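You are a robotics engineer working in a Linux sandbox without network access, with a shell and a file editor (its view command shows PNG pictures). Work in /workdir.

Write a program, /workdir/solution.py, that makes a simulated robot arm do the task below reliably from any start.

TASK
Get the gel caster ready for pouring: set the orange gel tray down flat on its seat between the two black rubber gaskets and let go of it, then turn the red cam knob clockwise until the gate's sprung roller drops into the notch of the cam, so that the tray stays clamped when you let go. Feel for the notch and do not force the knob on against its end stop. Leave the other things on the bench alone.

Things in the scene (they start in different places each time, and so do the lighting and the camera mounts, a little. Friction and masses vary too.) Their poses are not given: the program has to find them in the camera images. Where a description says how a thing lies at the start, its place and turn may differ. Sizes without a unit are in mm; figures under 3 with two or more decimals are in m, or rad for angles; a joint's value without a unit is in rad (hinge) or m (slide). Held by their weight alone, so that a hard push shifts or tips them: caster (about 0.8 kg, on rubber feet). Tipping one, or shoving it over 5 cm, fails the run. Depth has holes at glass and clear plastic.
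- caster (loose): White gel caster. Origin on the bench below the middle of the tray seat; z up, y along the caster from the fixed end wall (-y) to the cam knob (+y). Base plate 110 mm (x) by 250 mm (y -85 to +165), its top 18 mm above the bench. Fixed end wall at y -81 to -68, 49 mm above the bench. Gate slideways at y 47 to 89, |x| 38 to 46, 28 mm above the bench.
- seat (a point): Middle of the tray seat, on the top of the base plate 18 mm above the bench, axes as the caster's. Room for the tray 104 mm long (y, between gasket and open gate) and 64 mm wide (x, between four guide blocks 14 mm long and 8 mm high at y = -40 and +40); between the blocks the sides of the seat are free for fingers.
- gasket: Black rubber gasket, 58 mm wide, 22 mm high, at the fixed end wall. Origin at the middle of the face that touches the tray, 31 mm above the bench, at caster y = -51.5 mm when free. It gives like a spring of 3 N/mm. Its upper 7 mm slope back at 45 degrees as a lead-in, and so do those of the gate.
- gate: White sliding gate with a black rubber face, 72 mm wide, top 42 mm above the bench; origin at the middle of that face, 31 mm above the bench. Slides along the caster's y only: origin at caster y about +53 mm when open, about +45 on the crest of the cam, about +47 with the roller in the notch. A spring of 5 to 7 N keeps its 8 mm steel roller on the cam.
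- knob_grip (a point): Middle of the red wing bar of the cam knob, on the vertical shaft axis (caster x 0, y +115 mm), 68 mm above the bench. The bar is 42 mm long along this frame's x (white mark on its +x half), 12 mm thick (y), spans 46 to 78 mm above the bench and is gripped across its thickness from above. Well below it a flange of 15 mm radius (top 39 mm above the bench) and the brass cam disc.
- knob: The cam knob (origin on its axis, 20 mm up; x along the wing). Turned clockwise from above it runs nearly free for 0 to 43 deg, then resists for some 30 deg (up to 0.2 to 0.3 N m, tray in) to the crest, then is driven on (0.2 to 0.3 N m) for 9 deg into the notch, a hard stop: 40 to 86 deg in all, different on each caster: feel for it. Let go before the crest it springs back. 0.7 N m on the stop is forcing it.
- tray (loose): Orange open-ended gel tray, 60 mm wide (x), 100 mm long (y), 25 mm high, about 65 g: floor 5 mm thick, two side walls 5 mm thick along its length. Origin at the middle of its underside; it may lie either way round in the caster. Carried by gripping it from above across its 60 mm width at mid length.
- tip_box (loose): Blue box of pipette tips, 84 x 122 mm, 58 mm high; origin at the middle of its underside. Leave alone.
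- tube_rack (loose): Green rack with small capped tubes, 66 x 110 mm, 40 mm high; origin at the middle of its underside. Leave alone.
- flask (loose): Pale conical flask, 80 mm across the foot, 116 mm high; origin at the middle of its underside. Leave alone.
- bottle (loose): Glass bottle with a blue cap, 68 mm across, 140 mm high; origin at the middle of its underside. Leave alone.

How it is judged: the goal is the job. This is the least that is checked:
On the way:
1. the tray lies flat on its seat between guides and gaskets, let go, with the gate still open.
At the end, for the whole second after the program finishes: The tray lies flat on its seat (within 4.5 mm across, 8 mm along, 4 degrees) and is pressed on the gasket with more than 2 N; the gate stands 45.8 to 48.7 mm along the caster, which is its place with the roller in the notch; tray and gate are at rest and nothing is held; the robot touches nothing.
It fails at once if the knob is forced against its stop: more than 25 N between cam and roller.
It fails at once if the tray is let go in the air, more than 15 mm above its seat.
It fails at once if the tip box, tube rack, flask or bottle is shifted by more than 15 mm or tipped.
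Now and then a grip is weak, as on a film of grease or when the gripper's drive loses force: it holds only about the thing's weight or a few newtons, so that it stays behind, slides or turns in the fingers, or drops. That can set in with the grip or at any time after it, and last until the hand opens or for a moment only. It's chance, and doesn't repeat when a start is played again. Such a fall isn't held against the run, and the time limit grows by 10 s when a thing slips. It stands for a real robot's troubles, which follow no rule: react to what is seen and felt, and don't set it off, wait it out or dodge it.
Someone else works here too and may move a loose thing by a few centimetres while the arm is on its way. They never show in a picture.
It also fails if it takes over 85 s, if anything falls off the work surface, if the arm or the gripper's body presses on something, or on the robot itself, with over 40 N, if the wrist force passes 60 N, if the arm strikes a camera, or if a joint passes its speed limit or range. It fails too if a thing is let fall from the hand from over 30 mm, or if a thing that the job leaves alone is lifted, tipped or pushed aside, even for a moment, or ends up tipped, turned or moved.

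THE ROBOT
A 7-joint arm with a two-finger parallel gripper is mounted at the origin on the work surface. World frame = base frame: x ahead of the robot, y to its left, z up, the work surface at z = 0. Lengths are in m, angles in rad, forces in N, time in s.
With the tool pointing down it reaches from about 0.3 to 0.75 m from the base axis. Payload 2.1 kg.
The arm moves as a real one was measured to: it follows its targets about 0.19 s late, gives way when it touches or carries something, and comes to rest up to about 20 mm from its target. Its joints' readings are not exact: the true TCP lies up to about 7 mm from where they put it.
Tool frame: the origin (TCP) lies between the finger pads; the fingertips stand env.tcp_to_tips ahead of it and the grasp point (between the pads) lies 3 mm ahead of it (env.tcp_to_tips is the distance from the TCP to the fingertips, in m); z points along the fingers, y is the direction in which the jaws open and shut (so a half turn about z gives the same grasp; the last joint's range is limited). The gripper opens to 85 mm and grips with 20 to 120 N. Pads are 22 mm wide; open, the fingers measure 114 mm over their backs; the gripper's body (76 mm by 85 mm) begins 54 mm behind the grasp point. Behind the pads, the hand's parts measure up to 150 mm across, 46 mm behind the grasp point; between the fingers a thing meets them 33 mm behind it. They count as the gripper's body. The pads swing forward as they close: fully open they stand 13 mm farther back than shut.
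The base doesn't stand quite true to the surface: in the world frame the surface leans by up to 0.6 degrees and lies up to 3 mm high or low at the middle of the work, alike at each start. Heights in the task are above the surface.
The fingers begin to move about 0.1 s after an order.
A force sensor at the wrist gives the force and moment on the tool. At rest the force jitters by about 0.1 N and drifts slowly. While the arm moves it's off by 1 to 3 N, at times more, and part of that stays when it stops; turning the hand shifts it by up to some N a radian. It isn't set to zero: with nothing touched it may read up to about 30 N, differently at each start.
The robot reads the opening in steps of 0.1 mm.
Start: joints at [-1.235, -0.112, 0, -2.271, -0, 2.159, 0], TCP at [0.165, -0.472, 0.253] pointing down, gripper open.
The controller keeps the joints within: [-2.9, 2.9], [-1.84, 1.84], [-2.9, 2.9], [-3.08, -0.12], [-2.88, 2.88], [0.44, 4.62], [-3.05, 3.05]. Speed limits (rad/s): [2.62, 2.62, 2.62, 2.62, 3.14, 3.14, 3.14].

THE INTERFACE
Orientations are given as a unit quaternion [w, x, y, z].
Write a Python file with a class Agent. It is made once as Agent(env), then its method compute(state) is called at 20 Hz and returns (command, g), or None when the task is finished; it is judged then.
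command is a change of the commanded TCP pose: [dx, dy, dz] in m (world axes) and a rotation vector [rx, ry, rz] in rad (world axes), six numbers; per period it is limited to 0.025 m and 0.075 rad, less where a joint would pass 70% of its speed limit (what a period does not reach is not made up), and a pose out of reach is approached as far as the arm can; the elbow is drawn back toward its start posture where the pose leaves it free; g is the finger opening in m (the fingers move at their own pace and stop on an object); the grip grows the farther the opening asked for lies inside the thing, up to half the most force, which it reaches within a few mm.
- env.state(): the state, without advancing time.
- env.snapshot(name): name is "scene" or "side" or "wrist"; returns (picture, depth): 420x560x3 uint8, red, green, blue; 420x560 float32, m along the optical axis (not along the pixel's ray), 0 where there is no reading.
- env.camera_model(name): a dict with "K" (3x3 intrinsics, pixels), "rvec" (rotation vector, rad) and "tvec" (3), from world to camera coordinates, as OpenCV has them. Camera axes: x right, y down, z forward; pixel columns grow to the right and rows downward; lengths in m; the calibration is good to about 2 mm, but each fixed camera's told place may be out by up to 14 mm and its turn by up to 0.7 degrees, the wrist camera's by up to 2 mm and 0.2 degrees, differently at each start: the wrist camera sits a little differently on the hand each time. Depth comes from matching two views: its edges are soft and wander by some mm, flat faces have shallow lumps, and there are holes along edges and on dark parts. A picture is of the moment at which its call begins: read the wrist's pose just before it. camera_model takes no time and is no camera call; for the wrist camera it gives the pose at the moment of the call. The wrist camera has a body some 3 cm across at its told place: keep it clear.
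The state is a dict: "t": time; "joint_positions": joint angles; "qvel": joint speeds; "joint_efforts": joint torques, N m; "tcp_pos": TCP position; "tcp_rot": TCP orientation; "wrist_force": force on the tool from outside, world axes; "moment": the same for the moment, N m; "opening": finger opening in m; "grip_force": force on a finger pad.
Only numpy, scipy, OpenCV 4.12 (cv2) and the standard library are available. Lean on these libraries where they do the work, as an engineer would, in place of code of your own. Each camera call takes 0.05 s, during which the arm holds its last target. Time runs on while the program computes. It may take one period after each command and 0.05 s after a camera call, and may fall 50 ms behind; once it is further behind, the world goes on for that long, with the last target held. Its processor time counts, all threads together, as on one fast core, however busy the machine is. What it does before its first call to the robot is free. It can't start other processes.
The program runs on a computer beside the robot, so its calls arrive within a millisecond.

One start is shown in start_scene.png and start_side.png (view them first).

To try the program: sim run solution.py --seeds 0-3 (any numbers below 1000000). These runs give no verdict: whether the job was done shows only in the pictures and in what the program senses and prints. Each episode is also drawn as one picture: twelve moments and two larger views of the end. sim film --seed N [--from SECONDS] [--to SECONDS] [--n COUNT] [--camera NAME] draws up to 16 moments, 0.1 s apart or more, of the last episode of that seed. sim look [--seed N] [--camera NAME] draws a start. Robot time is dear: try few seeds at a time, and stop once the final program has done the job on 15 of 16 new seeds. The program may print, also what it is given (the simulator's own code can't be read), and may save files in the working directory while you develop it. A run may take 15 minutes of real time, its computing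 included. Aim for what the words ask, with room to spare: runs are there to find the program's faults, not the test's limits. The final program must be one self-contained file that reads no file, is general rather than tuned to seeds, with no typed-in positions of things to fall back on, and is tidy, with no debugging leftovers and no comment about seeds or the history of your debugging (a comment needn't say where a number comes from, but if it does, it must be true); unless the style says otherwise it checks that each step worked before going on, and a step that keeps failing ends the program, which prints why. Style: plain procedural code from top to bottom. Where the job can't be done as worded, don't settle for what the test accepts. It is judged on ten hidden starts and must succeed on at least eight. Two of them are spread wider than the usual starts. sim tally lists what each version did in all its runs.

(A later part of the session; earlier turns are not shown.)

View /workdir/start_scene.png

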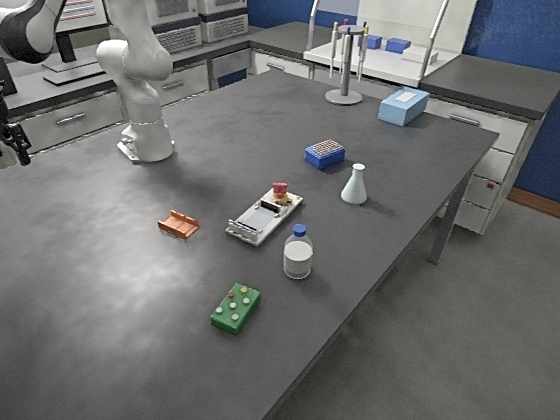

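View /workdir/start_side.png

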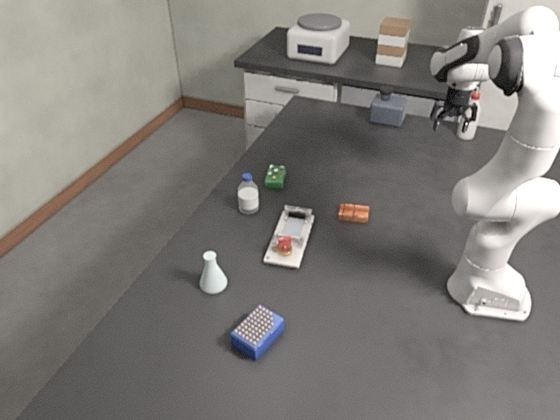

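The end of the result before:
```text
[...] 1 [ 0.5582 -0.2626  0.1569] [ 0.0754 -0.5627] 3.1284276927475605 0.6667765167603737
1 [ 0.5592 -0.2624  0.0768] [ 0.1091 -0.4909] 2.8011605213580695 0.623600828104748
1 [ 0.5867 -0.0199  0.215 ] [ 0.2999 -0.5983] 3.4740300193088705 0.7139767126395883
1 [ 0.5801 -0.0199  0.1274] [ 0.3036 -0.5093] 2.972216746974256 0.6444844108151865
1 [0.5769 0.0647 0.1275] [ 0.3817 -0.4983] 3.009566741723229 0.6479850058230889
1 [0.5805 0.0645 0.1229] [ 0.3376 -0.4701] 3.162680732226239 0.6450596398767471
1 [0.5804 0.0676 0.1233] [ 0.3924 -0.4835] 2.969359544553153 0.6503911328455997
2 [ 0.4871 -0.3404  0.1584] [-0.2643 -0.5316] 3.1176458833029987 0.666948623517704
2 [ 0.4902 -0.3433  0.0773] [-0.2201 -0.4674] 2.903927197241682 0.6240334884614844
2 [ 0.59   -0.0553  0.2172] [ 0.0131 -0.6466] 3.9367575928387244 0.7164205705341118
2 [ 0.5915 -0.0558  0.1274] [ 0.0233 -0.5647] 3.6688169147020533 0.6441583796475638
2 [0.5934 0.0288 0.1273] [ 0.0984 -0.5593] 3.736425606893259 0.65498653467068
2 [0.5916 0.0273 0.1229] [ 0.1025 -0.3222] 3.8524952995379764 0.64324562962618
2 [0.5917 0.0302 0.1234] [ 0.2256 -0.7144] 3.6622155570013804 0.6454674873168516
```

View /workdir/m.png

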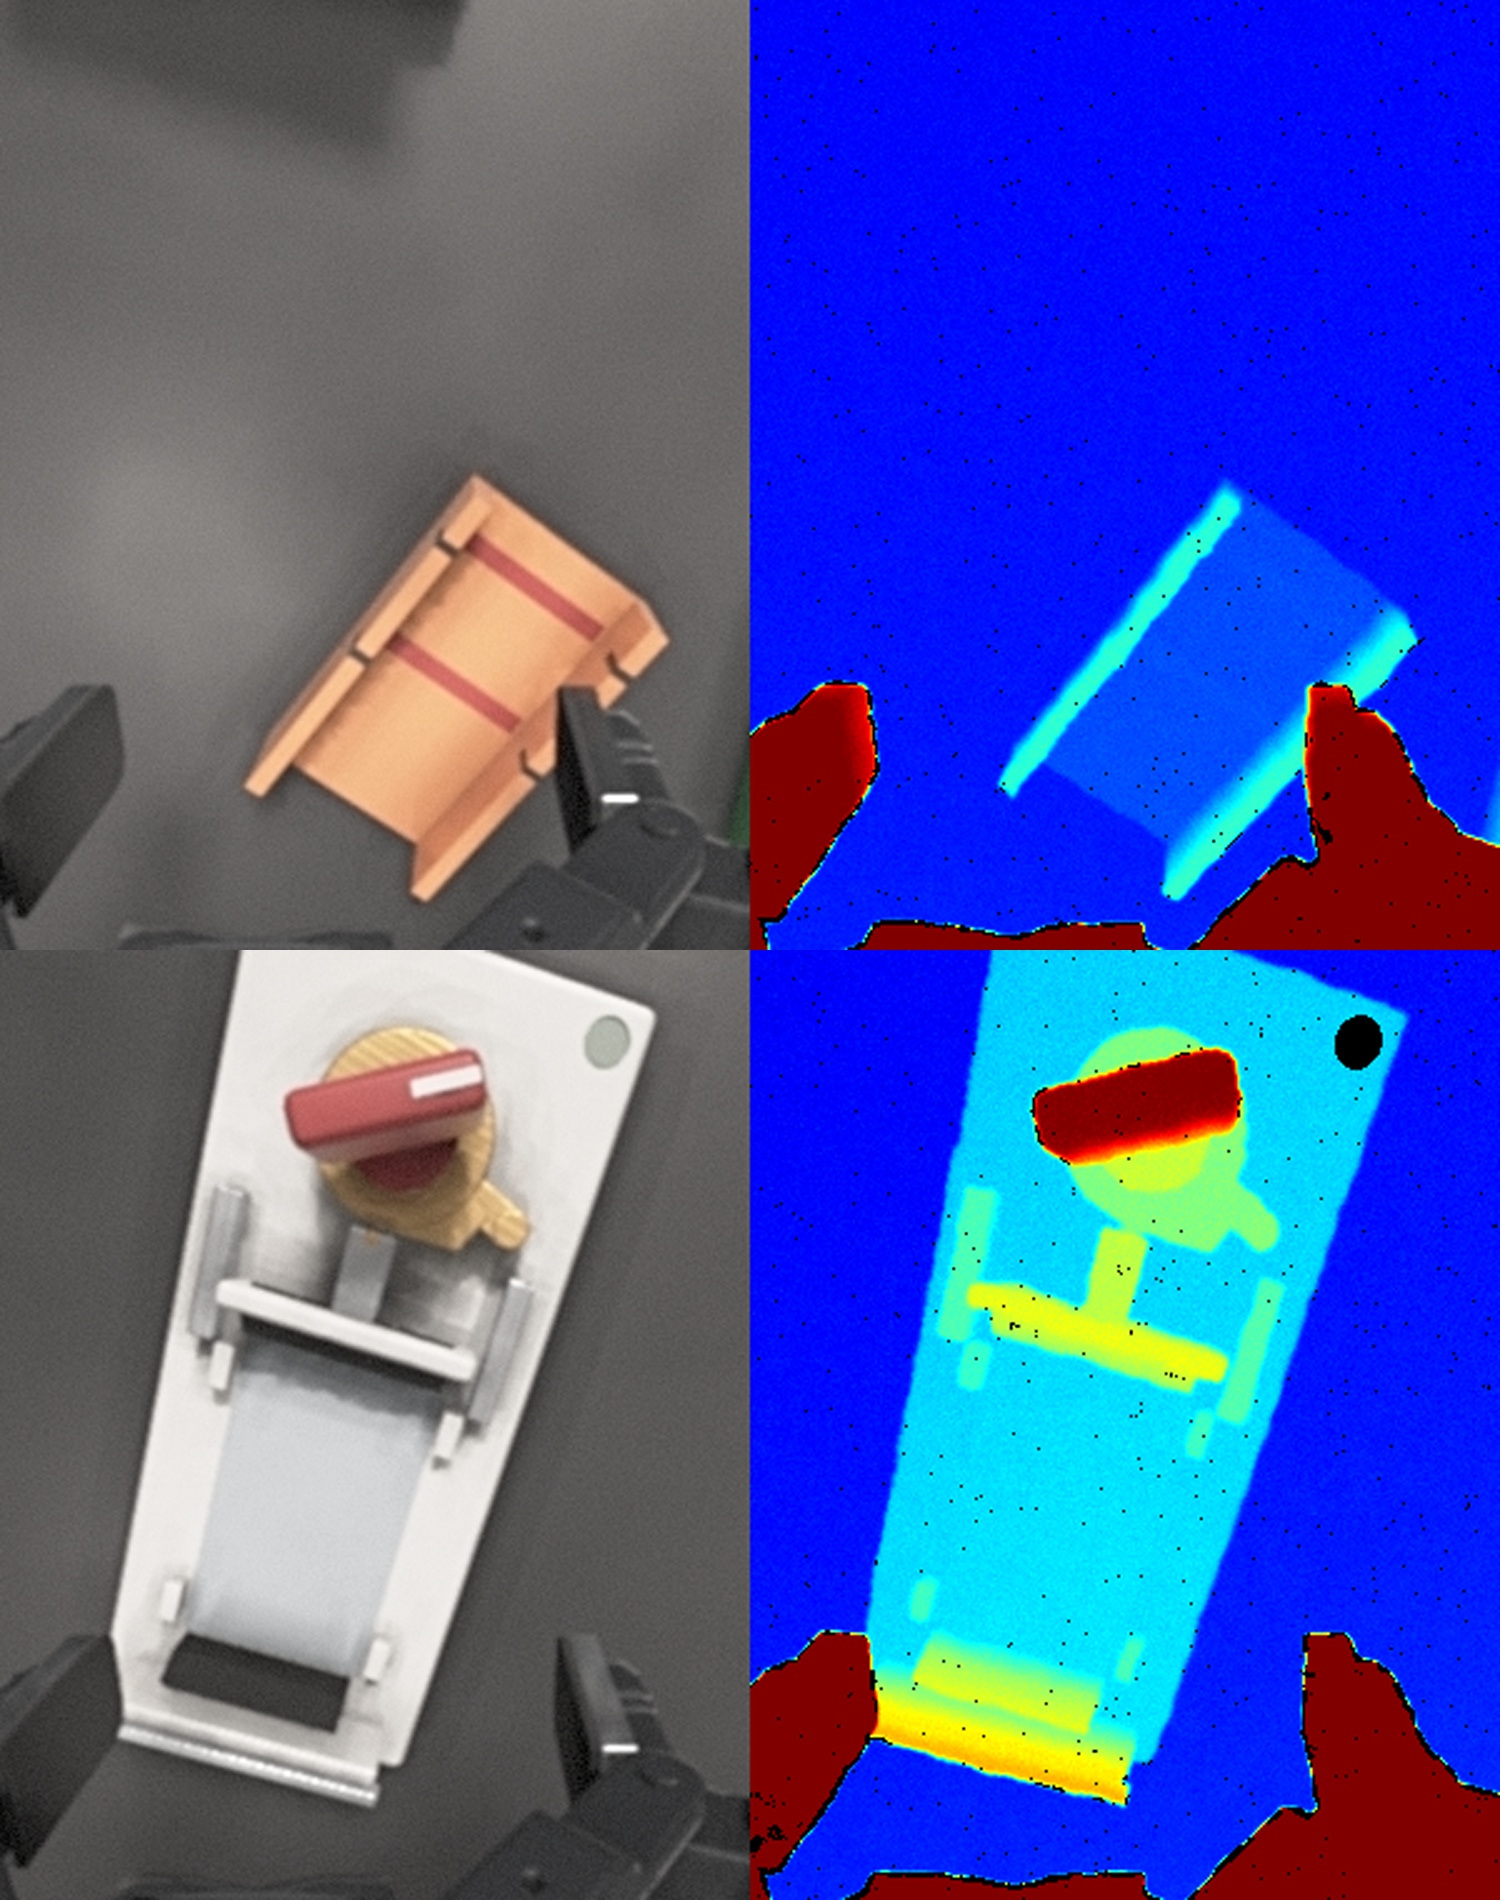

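```bash
cd /workdir; cat > a3.py <<'E'
exec(open('a0.py').read().split('rows=[]')[0])
log,pics=pickle.load(open(sorted(glob.glob('data/p1_*'))[0],'rb'))
DH=[(0,.333,0),(0,0,-1),(0,.316,1),(.0825,0,1),(-.0825,.384,-1),(0,0,1),(.088,0,1)]
def fk(q):
    T=np.eye(4);Z=[];O=[]
    for (a,d,al),t in zip(DH,q):
        al*=np.pi/2;ca,sa,c,s=np.cos(al),np.sin(al),np.cos(t),np.sin(t)
        T=T@np.array([[c,-s,0,a],[s*ca,c*ca,-sa,-d*sa],[s*sa,c*sa,ca,d*ca],[0,0,0,1]]);Z.append(T[:3,2]);O.append(T[:3,3])
    return T,np.array(Z),np.array(O)
for i,(st,p,q) in enumerate(log):
    T,Z,O=fk(st['joint_positions']);Rt=R.from_quat(st['tcp_rot'],scalar_first=True)
    if i in(0,200):print(T[:3,:3].T@(st['tcp_pos']-T[:3,3]),T[:3,:3].T@Rt.as_matrix())
    J=np.vstack([np.cross(Z,st['tcp_pos']-O).T,Z.T]);e=np.r_[p-st['tcp_pos'],(R.from_quat(q)*Rt.inv()).as_rotvec()]
    if 68<=i<135 or (i>300 and i%6==0):print(i,round(st['t'],2),np.round(p*1e3,1),np.round(st['tcp_pos']*1e3,1),np.round(np.linalg.pinv(J)@e*1e3,1),np.round(st['qvel']*1e3))
E
python3 -c "
import numpy as np;np.set_printoptions(linewidth=200);exec(open('a3.py').read())"
```

```bash
cd /workdir; cat > a4.py <<'E'
exec(open('a0.py').read().split('rows=[]')[0])
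from scipy import ndimage
out=[]
for j,f in enumerate(sorted(glob.glob('data/p1_*'))):
    log,pics=pickle.load(open(f,'rb'))
    n,st,m,im,d=pics[4]
    P=cloud(m,d);k=(d>0)&(abs(P[...,2])<.012);Q=P[k]
    for it in range(4):
        A=np.c_[Q[:,:2],np.ones(len(Q))];w=np.linalg.lstsq(A,Q[:,2],rcond=None)[0];r=Q[:,2]-A@w;Q=Q[abs(r)<2.5*r.std()]
    H=P[...,2]-P[...,:2]@w[:2]-w[2]
    l,N=ndimage.label((H>.012)&(H<.1)&(d>0));c=l[120,265]
    k=(l==c)&(abs(H-.018)<.002)&(im.min(2)>150)
    (cx,cy),(a,b),ang=cv2.minAreaRect((P[k][:,:2]*1e3).astype('f4'));print(a,b,ang,np.median(H[k]))
    ang=np.radians(ang if a<b else ang-90);Rz=R.from_euler('z',ang).as_matrix()[:2,:2]
    L=(P[...,:2]*1e3-[cx,cy])@Rz;L[...,1]+=165-L[k][:,1].max()
    kk=l==c
    for y in range(-90,-40,2):print(y,np.round(np.median(H[kk&(abs(L[...,0])<20)&(abs(L[...,1]-y)<1)])*1e3,1),int(np.nan_to_num(np.median(im[kk&(abs(L[...,0])<20)&(abs(L[...,1]-y)<1)]))),end=' | ')
    print()
    for y in range(48,76,1):
        s=kk&(abs(abs(L[...,0])-18)<8)&(abs(L[...,1]-y)<.5);print(y,np.round(np.median(H[s])*1e3,1),int(np.nan_to_num(np.median(im[s]))),end=' | ')
    print()
    s=kk&(H>.075);print('wing',L[s].mean(0),np.median(H[s]),cv2.minAreaRect(L[s].astype('f4')))
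    I=np.zeros((1120,520,3),'uint8');Hh=np.zeros((1120,520))
    for ii in np.argsort(H[kk]):
        x,y=L[kk][ii] if 0 else (0,0)
        break
    LL=L[kk];HH=H[kk];C=im[kk]
    cm=cv2.applyColorMap(np.clip((HH-.01)/.05*255,0,255).astype('uint8')[:,None],cv2.COLORMAP_JET)[:,0]
    for ii in np.argsort(HH):
        cv2.circle(I,(int(260+4*LL[ii,0]),int(720-4*LL[ii,1])),3,[int(v) for v in cm[ii]],-1)
    for y in range(-80,170,20):cv2.putText(I,str(y),(0,720-4*y+4),0,.4,(255,255,255));cv2.line(I,(30,720-4*y),(520,720-4*y),(90,90,90))
    for x in range(-40,41,20):cv2.line(I,(260+4*x,0),(260+4*x,1120),(90,90,90))
    out.append(I)
cv2.imwrite('m.png',np.hstack(out))
E
python3 a4.py 2>/dev/null
```

View /workdir/m.png

```text
[ 0.     -0.      0.2584] [[ 1.  0. -0.]
 [-0.  1. -0.]
 [ 0.  0.  1.]]
68 3.5 [ 548.3 -385.4  160. ] [ 546.6 -386.8  156.5] [  4.2   8.   -0.9  27.4   5.1 -36.9  17. ] [ 37.   0. -40.   2.   0.  -0.  -1.]
69 3.55 [ 548.3 -385.4  160. ] [ 546.5 -386.9  156.4] [  3.8   7.9  -0.5  27.3   6.1 -36.9  16.4] [ 35.  -0. -39.   2.   1.   1.   0.]
70 3.6 [ 548.3 -385.4  159.4] [ 546.5 -387.1  156.4] [  3.4   8.6  -0.1  26.8   6.9 -35.7  15.9] [ 36.   1. -39.   2.   0.  -0.  -1.]
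71 3.7 [ 548.3 -385.4  157.8] [ 546.3 -387.3  156.4] [  2.8  10.7   0.5  25.6   8.3 -32.4  15. ] [ 31.   0. -34.   1.   2.   0.   0.]
72 3.75 [ 548.3 -385.4  155.1] [ 546.3 -387.4  156.4] [  2.6  14.1   0.5  23.8   8.4 -27.2  14.9] [ 25.  -0. -25.   1.   4.  -1.  -1.]
73 3.8 [ 548.3 -385.4  151.7] [ 546.2 -387.4  156.3] [  2.6  18.7   0.3  21.6   8.1 -20.3  14.9] [ 25.  -0. -28.   0.   9.   1.   1.]
74 3.85 [ 548.3 -385.4  147.5] [ 546.2 -387.4  156.2] [  2.7  24.    0.1  18.8   7.6 -12.1  15. ] [ 28.   5. -32.  -0.  13.   0.   0.]
75 3.9 [ 548.3 -385.4  142.7] [ 546.1 -387.4  155.8] [ 2.8 29.8 -0.2 15.7  7.  -2.6 15. ] [ 31.  19. -35.   1.  13.  -0.  -0.]
76 3.95 [ 548.3 -385.4  137.5] [ 545.8 -387.2  154.8] [ 2.8 35.4 -0.4 12.4  6.4  7.8 15.1] [ 33.  39. -38.   0.  13.   0.  -0.]
77 4.0 [ 548.3 -385.4  131.8] [ 545.4 -387.   153. ] [ 2.8 40.4 -0.7  9.1  5.9 18.8 15.1] [ 34.  63. -38.   0.  11.   1.  -1.]
78 4.05 [ 548.3 -385.4  126. ] [ 544.9 -386.6  150.4] [ 2.8 44.6 -0.9  5.9  5.4 30.2 15.2] [ 35.  90. -39.   0.  10.  -1.  -0.]
79 4.1 [ 548.3 -385.4  120. ] [ 544.1 -386.   146.9] [ 2.7 47.9 -1.   2.9  5.  41.6 15.2] [ 36. 116. -38.  -0.   8.  -0.  -1.]
80 4.15 [ 548.3 -385.4  114. ] [ 543.1 -385.4  142.7] [ 2.6 50.2 -1.1  0.3  4.8 52.6 15.2] [ 35. 140. -39.  -0.   6.  26.  -1.]
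81 4.2 [ 548.3 -385.4  108.2] [ 542.6 -385.   137.8] [ 2.5 51.3 -1.1 -1.8  4.6 60.3 15.2] [ 35. 166. -39.   1.   4. 101.   1.]
82 4.25 [ 548.3 -385.4  102.5] [ 542.6 -384.9  132.5] [ 2.4 51.1 -1.2 -3.3  4.5 64.1 15.1] [ 34. 189. -40.  -0.   4. 157.   1.]
83 4.3 [ 548.3 -385.4   97.3] [ 542.8 -385.   126.6] [ 2.3 49.7 -1.1 -4.3  4.5 64.8 15. ] [ 33. 205. -40.  -0.   4. 190.  -1.]
84 4.35 [ 548.3 -385.4   92.5] [ 543.1 -385.2  120.4] [ 2.2 47.  -1.  -4.7  4.6 63.3 14.8] [ 33. 215. -38.   0.   4. 205.  -0.]
85 4.4 [ 548.3 -385.4   88.3] [ 543.4 -385.4  114.1] [ 2.1 43.2 -0.9 -4.8  4.8 60.1 14.5] [ 30. 218. -38.   0.   3. 209.  -0.]
86 4.45 [ 548.3 -385.4   84.9] [ 543.7 -385.5  107.7] [ 1.9 38.4 -0.7 -4.5  5.1 55.5 14.2] [ 29. 216. -36.   0.   3. 206.   1.]
87 4.5 [ 548.3 -385.4   82.2] [ 543.8 -385.6  101.5] [ 1.7 32.6 -0.4 -4.1  5.5 49.8 13.8] [ 29. 205. -36.   0.   4. 196.   0.]
88 4.55 [ 548.3 -385.4   80.6] [ 544.  -385.6   95.7] [ 1.5 25.9  0.  -3.6  5.9 43.  13.3] [ 27. 189. -34.  -0.   5. 179.  -1.]
89 4.6 [ 548.3 -385.4   80. ] [ 544.  -385.7   90.5] [ 1.2 18.2  0.5 -3.1  6.5 35.4 12.8] [ 25. 168. -32.   0.   7. 157.  -1.]
90 4.65 [ 548.3 -385.4   80. ] [ 544.  -385.6   85.9] [ 0.9 10.7  0.9 -2.8  6.9 28.1 12.2] [ 24. 141. -29.   0.   8. 130.   0.]
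91 4.7 [ 548.3 -385.4   80. ] [ 544.  -385.6   82.2] [ 0.7  4.5  1.3 -2.6  7.3 22.2 11.6] [ 23. 111. -27.   1.  10. 101.  -1.]
92 4.75 [ 548.3 -385.4   80. ] [ 543.9 -385.5   79.4] [ 0.5 -0.2  1.6 -2.6  7.6 18.  11.1] [ 22.  76. -26.   0.  11.  68.   0.]
93 4.8 [ 548.3 -385.4   80. ] [ 543.8 -385.4   77.6] [ 0.3 -3.3  1.9 -2.6  7.8 15.4 10.6] [ 20.  43. -23.  -0.  13.  36.   1.]
94 4.85 [ 548.3 -385.4   80. ] [ 543.8 -385.4   76.7] [ 0.1 -4.7  2.  -2.6  7.9 14.3 10.1] [ 19.  14. -22.   0.  15.  12.  -2.]
95 4.9 [ 548.3 -385.4   80. ] [ 543.8 -385.4   76.6] [-0.  -4.9  2.1 -2.7  7.9 14.1  9.7] [ 18.  -4. -20.   1.  15.   6.   1.]
96 4.95 [ 548.3 -385.4   80. ] [ 543.9 -385.4   76.6] [-0.1 -5.   2.1 -2.7  7.8 13.5  9.3] [ 16.   2. -18.  -1.  15.   9.   1.]
97 5.0 [ 548.3 -385.4   80. ] [ 544.  -385.4   76.6] [-0.2 -5.   2.2 -2.7  7.7 13.4  8.9] [ 17.   0. -18.   0.  15.   6.  -1.]
98 5.05 [ 548.3 -385.4   80. ] [ 544.1 -385.3   76.6] [-0.3 -5.   2.2 -2.7  7.6 13.2  8.5] [ 18.  -0. -19.   0.  14.  -1.   0.]
99 5.1 [ 548.3 -385.4   80. ] [ 544.1 -385.3   76.6] [-0.4 -5.1  2.3 -2.7  7.6 13.1  8.1] [ 17.   1. -18.  -0.  14.   3.  -1.]
100 5.15 [ 548.3 -385.4   80. ] [ 544.1 -385.3   76.6] [-0.5 -5.1  2.4 -2.7  7.6 13.1  7.6] [ 17.   0. -19.  -0.  13.   0.   1.]
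101 5.2 [ 548.3 -385.4   80. ] [ 544.1 -385.3   76.6] [-0.6 -5.1  2.5 -2.7  7.6 13.   7.3] [ 17.   0. -19.  -0.  13.  -0.   0.]
102 5.25 [ 548.3 -385.4   80. ] [ 544.1 -385.3   76.6] [-0.8 -5.1  2.6 -2.7  7.6 13.1  6.9] [ 16.  -1. -18.  -0.  12.   1.  -0.]
103 5.3 [ 548.3 -385.4   80. ] [ 544.1 -385.3   76.6] [-0.9 -5.2  2.7 -2.7  7.6 13.   6.5] [ 16.  -0. -17.   1.  12.  -1.  -1.]
104 5.35 [ 548.3 -385.4   80. ] [ 544.1 -385.3   76.5] [-1.  -5.2  2.7 -2.7  7.6 13.   6.1] [ 16.  -1. -18.  -0.  12.   2.  -0.]
105 5.4 [ 548.3 -385.4   80. ] [ 544.1 -385.3   76.5] [-1.1 -5.2  2.8 -2.7  7.6 13.   5.7] [ 15.   0. -18.  -1.  12.  -0.  -0.]
106 5.45 [ 548.3 -385.4   80. ] [ 544.1 -385.3   76.5] [-1.2 -5.2  2.9 -2.7  7.6 13.   5.4] [ 16.   1. -17.   0.  12.   1.  -1.]
107 5.5 [ 548.3 -385.4   80. ] [ 544.1 -385.3   76.5] [-1.2 -5.2  3.  -2.7  7.7 13.   5. ] [ 15.   0. -15.   0.  11.  -0.  -0.]
108 5.55 [ 548.3 -385.4   80. ] [ 544.1 -385.3   76.5] [-1.3 -5.3  3.1 -2.7  7.7 13.   4.7] [ 15.  -0. -16.   0.  11.  -1.   1.]
109 5.6 [ 548.3 -385.4   80. ] [ 544.1 -385.3   76.5] [-1.4 -5.3  3.2 -2.7  7.7 13.   4.4] [ 14.   0. -16.   1.  11.   1.  -1.]
110 5.65 [ 548.3 -385.4   81. ] [ 544.1 -385.2   76.5] [-1.6 -7.   3.3 -2.7  7.8 11.3  4. ] [ 14.   0. -16.   0.  11.   0.  -2.]
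111 5.75 [ 548.3 -385.4   83.9] [ 544.1 -385.2   76.5] [ -1.9 -12.    3.7  -2.7   8.1   6.2   3.1] [ 12.   0. -13.  -0.   9.   0.   0.]
112 5.8 [ 548.3 -385.4   88.5] [ 544.1 -385.2   76.4] [ -2.2 -19.8   4.1  -2.5   8.6  -1.7   2.5] [ 10.   0. -11.   0.   7.  -1.  -0.]
113 5.85 [ 548.3 -385.4   94.6] [ 544.2 -385.2   76.4] [ -2.6 -30.1   4.6  -2.4   9.2 -12.1   1.9] [ 9.  0. -9. -1.  8.  0.  1.]
114 5.9 [ 548.3 -385.4  101.9] [ 544.2 -385.2   76.5] [ -3.  -42.6   5.1  -2.4   9.9 -24.7   1.2] [ 8. -0. -8. 11.  8. -0. -0.]
115 5.95 [ 548.3 -385.4  110.2] [ 544.7 -385.5   77. ] [ -3.4 -56.5   5.7  -3.   10.6 -39.2   0.4] [  8. -10.  -8.  25.   9.  -0.  -0.]
116 6.0 [ 548.3 -385.4  119.4] [ 545.5 -386.1   78.5] [ -3.9 -70.7   6.3  -3.8  11.4 -55.2  -0.5] [  8. -40.  -8.  32.  10.  -1.  -0.]
117 6.05 [ 548.3 -385.4  129.3] [ 546.7 -387.    81.2] [ -4.2 -83.7   6.9  -4.2  12.1 -72.5  -1.4] [  8. -83.  -8.  33.  11.  -1.  -0.]
118 6.1 [ 548.3 -385.4  139.5] [ 548.4 -388.2   85.5] [ -4.6 -94.5   7.5  -3.5  12.9 -90.9  -2.3] [   8. -133.   -7.   32.   14.  -16.   -0.]
119 6.15 [ 548.3 -385.4  150. ] [ 549.9 -389.3   91.3] [  -4.8 -102.4    7.9   -1.9   13.6 -106.6   -3.2] [   7. -183.   -6.   51.   14. -141.   -1.]
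120 6.2 [ 548.3 -385.4  160.5] [ 550.9 -390.1   98.7] [  -5.  -106.9    8.2    0.2   14.2 -116.6   -4.1] [   6. -230.   -6.   72.   15. -258.   -1.]
121 6.25 [ 548.3 -385.4  170.7] [ 551.6 -390.6  107.6] [  -5.1 -107.7    8.3    3.    14.6 -121.7   -4.9] [   7. -272.   -5.   91.   16. -343.   -1.]
122 6.3 [ 548.3 -385.4  180.6] [ 552.  -391.   117.8] [  -5.2 -105.1    8.3    6.5   14.9 -123.3   -5.7] [   7. -305.   -4.  106.   17. -397.   -1.]
123 6.35 [ 548.3 -385.4  189.8] [ 552.2 -391.3  129. ] [  -5.1  -99.4    8.1   10.3   15.1 -121.9   -6.4] [   8. -324.   -4.  116.   18. -430.   -1.]
124 6.4 [ 548.3 -385.4  198.1] [ 552.3 -391.4  140.7] [  -5.   -91.3    7.9   14.3   15.1 -118.2   -7. ] [   9. -331.   -4.  124.   18. -443.   -0.]
125 6.45 [ 548.3 -385.4  205.4] [ 552.3 -391.4  152.6] [  -4.9  -81.2    7.5   17.9   15.1 -112.3   -7.5] [   9. -326.   -3.  126.   17. -441.   -0.]
126 6.5 [ 548.3 -385.4  211.5] [ 552.2 -391.3  164.3] [  -4.8  -70.     7.1   20.7   14.9 -104.4   -7.9] [   9. -311.   -4.  128.   16. -425.    0.]
127 6.55 [ 548.3 -385.4  216.1] [ 551.9 -391.2  175.4] [ -4.6 -58.    6.7  22.1  14.7 -94.6  -8.2] [  10. -285.   -5.  125.   15. -397.   -0.]
128 6.6 [ 548.3 -385.4  219. ] [ 551.6 -390.9  185.6] [ -4.5 -45.8   6.2  21.9  14.4 -82.7  -8.4] [  10. -255.   -7.  118.   15. -359.    0.]
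129 6.65 [ 548.3 -385.4  220. ] [ 551.3 -390.7  194.6] [ -4.4 -33.6   5.8  19.5  14.  -68.9  -8.5] [  10. -218.   -7.  109.   13. -311.    0.]
130 6.7 [ 548.3 -384.5  220. ] [ 551.  -390.4  202.3] [ -3.5 -24.1   5.8  13.8  13.5 -54.5  -7.3] [  10. -178.   -9.   92.   11. -253.    0.]
131 6.75 [ 548.4 -382.   220. ] [ 550.8 -390.2  208.5] [ -1.1 -19.8   6.4   4.2  12.8 -41.4  -4. ] [  10. -136.   -9.   70.   11. -189.    0.]
132 6.8 [ 548.7 -378.   220. ] [ 550.6 -390.1  212.9] [  2.6 -20.6   7.6  -8.6  12.  -30.3   1.5] [  10.  -95.   -9.   39.    9. -117.    1.]
133 6.85 [ 549.  -372.5  220. ] [ 550.5 -389.8  215.6] [  7.6 -25.9   9.4 -23.8  11.  -21.4   8.9] [ 13. -57.  -6.   4.   8. -48.  -0.]
134 6.9 [ 549.3 -365.6  220. ] [ 550.6 -389.3  216.7] [ 13.6 -35.5  11.6 -41.5   9.9 -13.7  18.3] [ 20. -17.  -1.  -1.   9. -19.   1.]
[-0.      0.      0.2584] [[ 1. -0. -0.]
 [ 0.  1.  0.]
 [ 0. -0.  1.]]
306 15.65 [582.9 158.7 130. ] [579.  155.7 128.3] [ -0.9   9.7   2.   20.7  10.9 -12.4   6.3] [10.  1. -9.  2.  1. -0. -1.]
312 15.95 [580.2 158.7 130. ] [579.  155.7 128.3] [-0.8  3.   2.8 10.3 12.1 -8.7  6.7] [10.  0. -8.  0.  0. -0.  1.]
318 16.25 [575.  158.7 130. ] [578.8 156.4 128.2] [ -0.5 -10.    3.3  -9.9  13.3  -1.5   8.4] [13. -1. -6. -1. -0.  0. -0.]
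324 16.55 [569.1 158.7 130. ] [577.9 157.7 127.8] [ -0.5 -24.5   3.2 -31.4  13.6   6.6  10.3] [ 13.  -0.  -4. -18.   3.  -0.   1.]
330 16.85 [564.5 158.7 130. ] [573.8 158.2 124.4] [ -0.6 -35.8   2.8 -40.9  13.6  13.   11.6] [ 12.  -1.  -4. -27.   4.   0.   1.]
336 17.15 [563.  158.7 130. ] [570.3 158.3 122.7] [ -1.2 -36.8   2.3 -38.5  13.7  14.9  11.5] [  9. -20.  -5. -28.   3.  -0.  -1.]
342 17.45 [563.  158.7 130. ] [568.9 158.1 123.4] [ -1.4 -32.3   2.1 -33.4  13.8  14.8  11. ] [ 5. -6. -6. -5.  2.  0.  1.]
348 17.75 [564.4 158.7 130. ] [568.9 158.  123.5] [ -1.7 -28.6   2.1 -27.9  13.8  12.9   9.9] [ 4. -0. -6. -1.  2.  0. -1.]
354 18.05 [567.  158.7 130. ] [569.  157.6 123.4] [ -2.2 -22.2   2.1 -18.   14.    9.4   8.2] [ 2. -0. -6. -1.  1. -1.  1.]
360 18.35 [570.  158.7 130. ] [569.2 156.8 123.4] [ -2.5 -15.1   2.3  -6.8  14.1   5.4   6.5] [ 1.  0. -5.  0.  2. -1.  1.]
366 18.65 [572.3 158.7 130. ] [569.4 156.1 123.4] [-2.5 -9.5  2.7  2.  14.2  2.2  5.1] [ 0. -1. -5. -0. -0. -0.  1.]
372 18.95 [573.  158.7 130. ] [570.  155.7 123.9] [-2.4 -7.6  3.   3.7 14.2  1.2  4.6] [ 2.  1. -4.  7.  2. -0.  0.]
378 19.25 [573.  158.8 130. ] [570.4 155.7 124.2] [-2.3 -7.6  3.1  2.9 14.2  1.2  4.4] [ 3.  1. -2. -0.  1.  1.  0.]
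384 19.55 [573.  160.1 130. ] [570.4 155.9 124.2] [-0.9 -6.7  3.6  4.3 14.   0.7  6.6] [ 5. -0. -2.  0.  0.  0.  1.]
390 19.85 [573.  162.7 130. ] [570.3 157.5 124.5] [ 0.8 -4.9  3.7  6.5 13.4 -0.3 10.8] [13.  1. -0.  2.  2. -0.  0.]
396 20.15 [573.  165.7 130. ] [570.1 160.2 125. ] [ 1.9 -2.8  3.1  8.6 12.9 -1.5 15.4] [15. -0. -0.  4.  3. -0.  0.]
402 20.45 [573. 168. 130.] [570.  162.8 125.5] [ 2.3 -1.1  2.1  9.9 12.6 -2.4 18.7] [14.  0. -0.  4.  1. -1.  4.]
408 20.75 [573.  168.7 130. ] [569.8 164.8 125.8] [ 0.9 -0.6  1.4  9.9 12.8 -2.7 17.3] [ 7. -1. -1.  2.  0.  1.  7.]
414 21.05 [573.  168.7 130. ] [569.8 165.3 125.9] [ 0.4 -0.6  1.1  9.6 12.8 -2.7 16.6] [-0. -0. -1. -1.  1. -1.  0.]
420 21.35 [573. 166. 130.] [569.9 164.9 125.9] [-2.5 -2.6  0.1  6.6 13.3 -1.5 11.7] [-0.  1. -7.  0.  0.  1.  0.]
426 21.65 [573.  160.7 130. ] [570.7 162.2 125.9] [-6.7 -6.3  0.1  0.8 15.3  0.6  1.9] [ -1.  -0. -21.  -1.  -0.   1.  -0.]
432 21.95 [573.  154.8 130. ] [571.9 157.9 125.9] [-10.5 -10.3   1.3  -5.4  17.9   3.   -9.4] [ -0.   0. -25.   0.  -0.  -0.   1.]
438 22.25 [573.  150.2 130. ] [573.1 153.6 125.9] [-12.8 -13.4   3.1 -10.2  20.3   4.8 -18.4] [  0.  -0. -22.  -0.  -0.  -0.  -0.]
444 22.55 [573.  148.7 130. ] [573.9 150.5 125.9] [-12.1 -14.3   5.  -11.7  21.1   5.3 -21.4] [-10.   0.  -4.  -0.  -0.  -0.   0.]
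450 22.85 [573.  148.8 130. ] [574.1 149.7 125.9] [-11.2 -14.3   5.7 -11.6  20.8   5.3 -21.2] [-0. -0.  0. -0. -0. -0. -0.]
456 23.15 [573.  150.1 130. ] [574.1 149.7 125.9] [ -9.7 -13.4   6.3 -10.2  20.6   4.7 -18.8] [ 0.  0.  0.  0.  1. -0.  1.]
462 23.45 [573.  152.7 130. ] [574.1 149.7 125.9] [ -6.6 -11.7   7.6  -7.5  20.1   3.7 -14.2] [-1. -0.  0.  0. -0.  1. -0.]
468 23.75 [573.  155.7 130. ] [574.1 149.7 125.9] [-3.2 -9.8  9.  -4.5 19.5  2.5 -9. ] [-1. -0.  1.  0.  1.  0.  0.]
474 24.05 [573. 158. 130.] [573.6 151.5 125.9] [-2.1 -8.2  8.6 -2.1 19.2  1.6 -5.1] [12.  1.  4.  1. -0.  0.  0.]
480 24.35 [573.  158.7 130. ] [573.1 153.5 125.9] [-3.2 -7.7  7.4 -1.3 19.4  1.3 -4.1] [5. 0. 0. 1. 0. 0. 1.]
486 24.65 [573.  158.7 130. ] [573.  153.8 125.9] [-3.5 -7.7  7.1 -1.2 19.5  1.2 -4.1] [-0. -0.  0.  0.  0.  1. -1.]
492 24.95 [573.  158.7 131.4] [573.  153.8 125.9] [ -3.5 -10.    7.1  -0.7  19.6  -1.6  -4.2] [ 0. -0.  1. -1. -0.  0.  1.]
498 25.25 [573.  158.7 134. ] [573.  153.8 125.9] [ -3.5 -14.5   7.2   0.4  19.7  -7.2  -4.3] [ 0. -1. -0. -0.  0. -0.  1.]
504 25.55 [573.  158.7 137. ] [573.5 154.  126.4] [ -3.5 -19.5   7.2   0.4  19.8 -13.4  -4.5] [ 0. -1. -0. 10.  1.  1.  1.]
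510 25.85 [573.  158.7 139.3] [574.8 154.3 128.5] [ -3.5 -20.9   7.2  -0.2  19.9 -18.3  -4.6] [ -1. -15.  -0.  -0.  -1.  -0.   0.]
516 26.15 [573.  158.7 140. ] [575.5 154.5 130.7] [ -3.4 -18.5   7.2   0.3  19.9 -19.9  -4.6] [-0. -7. -0. -0.  0.  1. -0.]
522 26.45 [573.  158.7 139.9] [575.7 154.6 131.1] [ -3.4 -17.6   7.2   0.3  19.9 -19.8  -4.6] [ 1.  0.  0.  1.  0. -0. -0.]
528 26.75 [573.  158.7 137.2] [575.7 154.6 131.1] [ -3.4 -13.    7.1  -0.9  19.8 -14.1  -4.4] [-0. -0. -0. -0.  0.  0. -0.]
534 27.05 [573.  158.7 132. ] [575.7 154.6 131.1] [-3.4 -4.2  7.  -3.2 19.6 -2.9 -4.2] [ 1. -0.  0. -0. -0. -0.  0.]
540 27.35 [573.  158.7 126.1] [575.4 154.5 130.5] [-3.4  4.7  7.  -5.8 19.4  9.6 -3.9] [-0. 17. -0.  1. -0.  1.  0.]
546 27.65 [573.  158.7 121.5] [573.7 154.1 125.2] [-3.5  3.8  7.  -7.6 19.2 19.3 -3.7] [-0. 32.  0. -1.  1. -0.  1.]
552 27.95 [573.  158.7 120. ] [572.3 153.7 121. ] [-3.6 -0.7  7.1 -8.1 19.1 22.4 -3.7] [-1. 14.  0. -0.  1. -0. -0.]
558 28.25 [573.  158.7 120. ] [572.  153.6 120.2] [-3.7 -2.2  7.1 -8.1 19.1 22.3 -3.7] [-0.  1.  0.  0.  0.  0.  1.]
564 28.55 [573.  158.7 121.4] [572.  153.6 120.2] [-3.7 -4.5  7.1 -7.6 19.1 19.5 -3.7] [ 0.  0. -1. -0. -1. -0.  1.]
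570 28.85 [573.  158.7 124. ] [572.  153.6 120.2] [-3.7 -9.1  7.2 -6.6 19.2 14.  -3.9] [ 1.  0. -0.  0.  0.  0. -0.]
576 29.15 [573.  158.7 127. ] [572.  153.6 120.2] [ -3.7 -14.2   7.2  -5.5  19.3   7.8  -4. ] [-1. -0.  0. -0.  0. -0.  0.]
582 29.45 [573.  158.7 129.3] [572.  153.6 120.2] [ -3.7 -18.2   7.2  -4.7  19.4   2.9  -4.1] [-0. -0.  1.  2.  1. -0.  0.]
588 29.75 [573.  158.7 130. ] [572.6 153.8 121.3] [ -3.7 -18.    7.2  -5.   19.5   1.4  -4.2] [ 0. -9. -1.  0.  0. -1. -0.]
594 30.05 [573.  158.7 130. ] [572.8 153.8 122. ] [ -3.5 -16.7   7.   -4.9  19.6   1.4  -2.7] [ 0.  1.  0. -0. -0.  1. -1.]
600 30.35 [573.  158.7 130. ] [572.7 154.2 122. ] [  5.8 -16.5  -2.8  -4.5  22.    0.7  58.6] [ 0.  0. -0.  0. 31.  0. 50.]
606 30.65 [573.  158.7 130. ] [572.4 155.3 122. ] [ 15.3 -16.3 -13.7  -4.2  22.4   0.4 120.9] [ 19.   0.  -9.   1.  18.  -0. 386.]
612 30.95 [573.  158.7 130. ] [572.2 156.  122.1] [ 19.1 -16.1 -18.8  -4.1  24.1   0.2 150.3] [ 63.   0. -67.   1.  31.   0. 540.]
618 31.25 [573.  158.7 130. ] [572.2 156.  122.2] [ 19.8 -15.8 -19.5  -4.   24.4  -0.  154.1] [ 62.   0. -65.  -0.  30.   0. 592.]
624 31.55 [573.  158.7 130. ] [572.3 156.1 122.3] [ 16.8 -15.5 -16.5  -4.1  22.2   0.  132.7] [ 48.   0. -49.  -0.  26.  -0. 536.]
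630 31.85 [573.  158.7 130. ] [572.3 156.2 122.4] [ 10.4 -15.5  -9.7  -4.3  17.7   0.4  86. ] [ 20.   0. -21.  -0.  12.  -0. 374.]
636 32.15 [573.  158.7 130. ] [572.3 156.2 122.5] [  2.2 -15.8  -1.1  -4.7  12.5   0.9  27.5] [  1.  -0.   1.   0.   0.   0. 105.]
642 32.45 [573.  158.7 130. ] [572.3 156.2 122.5] [  0.7 -15.9   0.5  -4.7  11.7   1.   17. ] [ 0.  1.  0. -0.  1. -1. 10.]
648 32.75 [573.  158.7 130. ] [572.3 156.2 122.5] [  0.5 -15.9   0.7  -4.7  11.6   1.   15.5] [ 0.  0.  0. -0.  0. -1.  3.]
654 33.05 [573.  158.7 130. ] [572.3 156.2 122.5] [  0.2 -15.9   1.   -4.8  11.4   1.   13.3] [-0. -0.  0.  0. -1.  1.  3.]
660 33.4 [573.  158.7 130. ] [572.1 157.  122.4] [ -8.7 -16.3   9.1  -5.1   6.2   1.5 -46. ] [-8. -0. 25. -1. -1.  0. -1.]
666 33.7 [573.  158.7 130. ] [571.1 160.3 122.3] [ -21.2  -16.7   17.8   -5.2   -6.     1.7 -127.4] [ -64.    0.   66.    0.    1.   -0. -372.]
672 34.0 [573.  158.7 130. ] [571.1 160.  122.1] [ -25.6  -16.8   23.8   -5.   -13.4    1.5 -169.8] [ -88.   -1.   87.   -0.  -40.    1. -580.]
678 34.3 [573.  158.7 130. ] [571.1 160.  122. ] [ -29.7  -16.6   28.2   -4.9  -15.6    1.4 -198. ] [ -93.    1.   97.   -0.  -46.    0. -721.]
684 34.6 [573.  158.7 130. ] [571.1 160.  122.1] [ -31.6  -16.2   30.3   -4.8  -16.3    1.1 -210.7] [ -93.   -0.   96.   -0.  -45.    0. -799.]
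690 34.9 [573.  158.7 130. ] [571.2 160.  122.3] [ -31.2  -15.5   30.    -4.7  -15.9    0.8 -207.8] [ -84.   -1.   86.    1.  -39.   -0. -812.]
696 35.2 [573.  158.7 130. ] [571.4 160.  122.7] [ -28.7  -14.8   27.4   -4.6  -14.5    0.5 -189.3] [ -66.    0.   69.    0.  -31.    1. -759.]
702 35.5 [573.  158.7 130. ] [571.5 160.1 122.9] [ -23.8  -14.3   22.3   -4.5  -12.1    0.2 -155.4] [ -43.   -1.   46.    1.  -19.   -0. -639.]
708 35.8 [573.  158.7 130. ] [571.5 160.2 123.1] [ -16.7  -14.2   14.9   -4.5   -8.4    0.3 -106. ] [ -13.   -0.   15.   -0.   -5.   -0. -455.]
714 36.1 [573.  158.7 130. ] [571.5 160.2 123.1] [ -7.6 -14.6   5.4  -4.6  -3.4   0.5 -42.4] [   0.    1.    0.   -0.   -0.    0. -199.]
720 36.4 [573.  158.7 130. ] [571.5 160.2 123.1] [ -4.3 -14.7   1.9  -4.7  -1.5   0.6 -19. ] [  0.   0.   1.   0.   1.  -0. -20.]
726 36.7 [573.  158.7 130. ] [571.5 160.2 123.1] [ -3.9 -14.7   1.4  -4.7  -1.3   0.6 -16.1] [-0. -0. -0. -0. -0.  0. -6.]
732 37.0 [573.  158.7 130. ] [571.8 159.2 123. ] [ -3.5 -14.8   2.3  -4.7   0.5   0.7 -15.1] [ 28.  -0. -33.   0.   0.   1.  -6.]
```

```text
108.3392105102539 254.80813598632812 18.38452911376953 0.018269576908641463
-90 20.9 156 | -88 23.9 169 | -86 30.0 139 | -84 32.0 172 | -82 36.2 151 | -80 38.1 167 | -78 41.5 201 | -76 44.6 198 | -74 47.4 227 | -72 48.6 234 | -70 46.4 186 | -68 44.0 223 | -66 38.4 162 | -64 33.2 127 | -62 35.5 93 | -60 37.5 77 | -58 39.3 75 | -56 39.9 81 | -54 38.7 84 | -52 36.7 85 | -50 29.3 86 | -48 19.0 174 | -46 18.4 193 | -44 18.5 204 | -42 18.5 210 | 
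48 18.4 141 | 49 18.5 132 | 50 18.5 124 | 51 18.6 121 | 52 18.8 119 | 53 20.8 111 | 54 24.3 109 | 55 30.4 98 | 56 34.1 91 | 57 35.9 86 | 58 36.8 84 | 59 37.9 82 | 60 38.9 84 | 61 40.1 117 | 62 40.8 180 | 63 41.8 229 | 64 42.0 238 | 65 42.2 238 | 66 42.0 240 | 67 40.5 239 | 68 36.2 201 | 69 27.6 146 | 70 20.0 133 | 71 18.3 152 | 72 18.1 179 | 73 18.1 153 | 74 18.2 155 | 75 18.3 172 | 
wing [  0.8633 116.5754] 0.07781669426891767 ((0.5745973587036133, 116.64949035644531), (39.6760139465332, 11.662588119506836), 30.151742935180664)
259.7109069824219 108.49357604980469 73.75767517089844 0.01824956310470468
-90 25.6 152 | -88 28.2 165 | -86 30.5 156 | -84 35.5 170 | -82 38.5 155 | -80 40.5 195 | -78 43.0 213 | -76 46.6 217 | -74 48.5 241 | -72 48.2 247 | -70 45.1 202 | -68 43.0 233 | -66 37.4 178 | -64 33.8 118 | -62 36.1 76 | -60 38.1 50 | -58 39.9 51 | -56 39.5 64 | -54 37.8 65 | -52 35.1 65 | -50 25.5 65 | -48 18.8 168 | -46 18.8 181 | -44 18.7 190 | -42 18.6 197 | 
48 18.1 108 | 49 18.5 107 | 50 18.6 102 | 51 19.4 97 | 52 21.2 85 | 53 26.4 82 | 54 29.4 68 | 55 32.7 59 | 56 35.2 52 | 57 36.6 47 | 58 37.9 45 | 59 38.8 64 | 60 39.8 116 | 61 41.3 188 | 62 41.7 237 | 63 42.1 245 | 64 42.0 244 | 65 41.8 247 | 66 41.4 250 | 67 37.7 223 | 68 26.5 127 | 69 19.1 121 | 70 17.9 138 | 71 17.9 140 | 72 17.9 136 | 73 17.9 159 | 74 17.8 145 | 75 17.9 152 | 
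wing [ -0.3178 115.9124] 0.07785860082519605 ((-1.0953693389892578, 115.94921112060547), (39.277278900146484, 11.622069358825684), 28.739673614501953)
246.70713806152344 108.58130645751953 70.96589660644531 0.01840266715840444
-90 25.9 168 | -88 29.0 142 | -86 31.5 171 | -84 34.9 162 | -82 38.5 168 | -80 41.4 192 | -78 43.9 198 | -76 47.1 222 | -74 48.6 236 | -72 47.7 213 | -70 44.7 210 | -68 41.1 198 | -66 36.3 153 | -64 35.3 112 | -62 37.0 83 | -60 39.0 57 | -58 40.2 60 | -56 39.9 72 | -54 37.9 72 | -52 35.2 70 | -50 25.9 62 | -48 18.5 176 | -46 18.3 188 | -44 18.6 196 | -42 18.6 201 | 
48 18.7 116 | 49 18.6 112 | 50 19.4 105 | 51 20.3 99 | 52 23.2 90 | 53 28.6 85 | 54 32.3 69 | 55 35.0 56 | 56 36.6 49 | 57 37.3 44 | 58 38.5 46 | 59 39.6 75 | 60 40.7 138 | 61 41.5 213 | 62 41.8 238 | 63 42.1 239 | 64 42.0 240 | 65 41.8 242 | 66 40.6 236 | 67 33.8 148 | 68 22.3 137 | 69 18.7 155 | 70 18.3 166 | 71 18.4 172 | 72 18.3 172 | 73 18.6 174 | 74 18.3 177 | 75 18.3 176 | 
wing [  0.3054 115.8533] 0.07778872074874957 ((0.16929149627685547, 115.8467025756836), (39.78596115112305, 11.176438331604004), 27.502159118652344)
```

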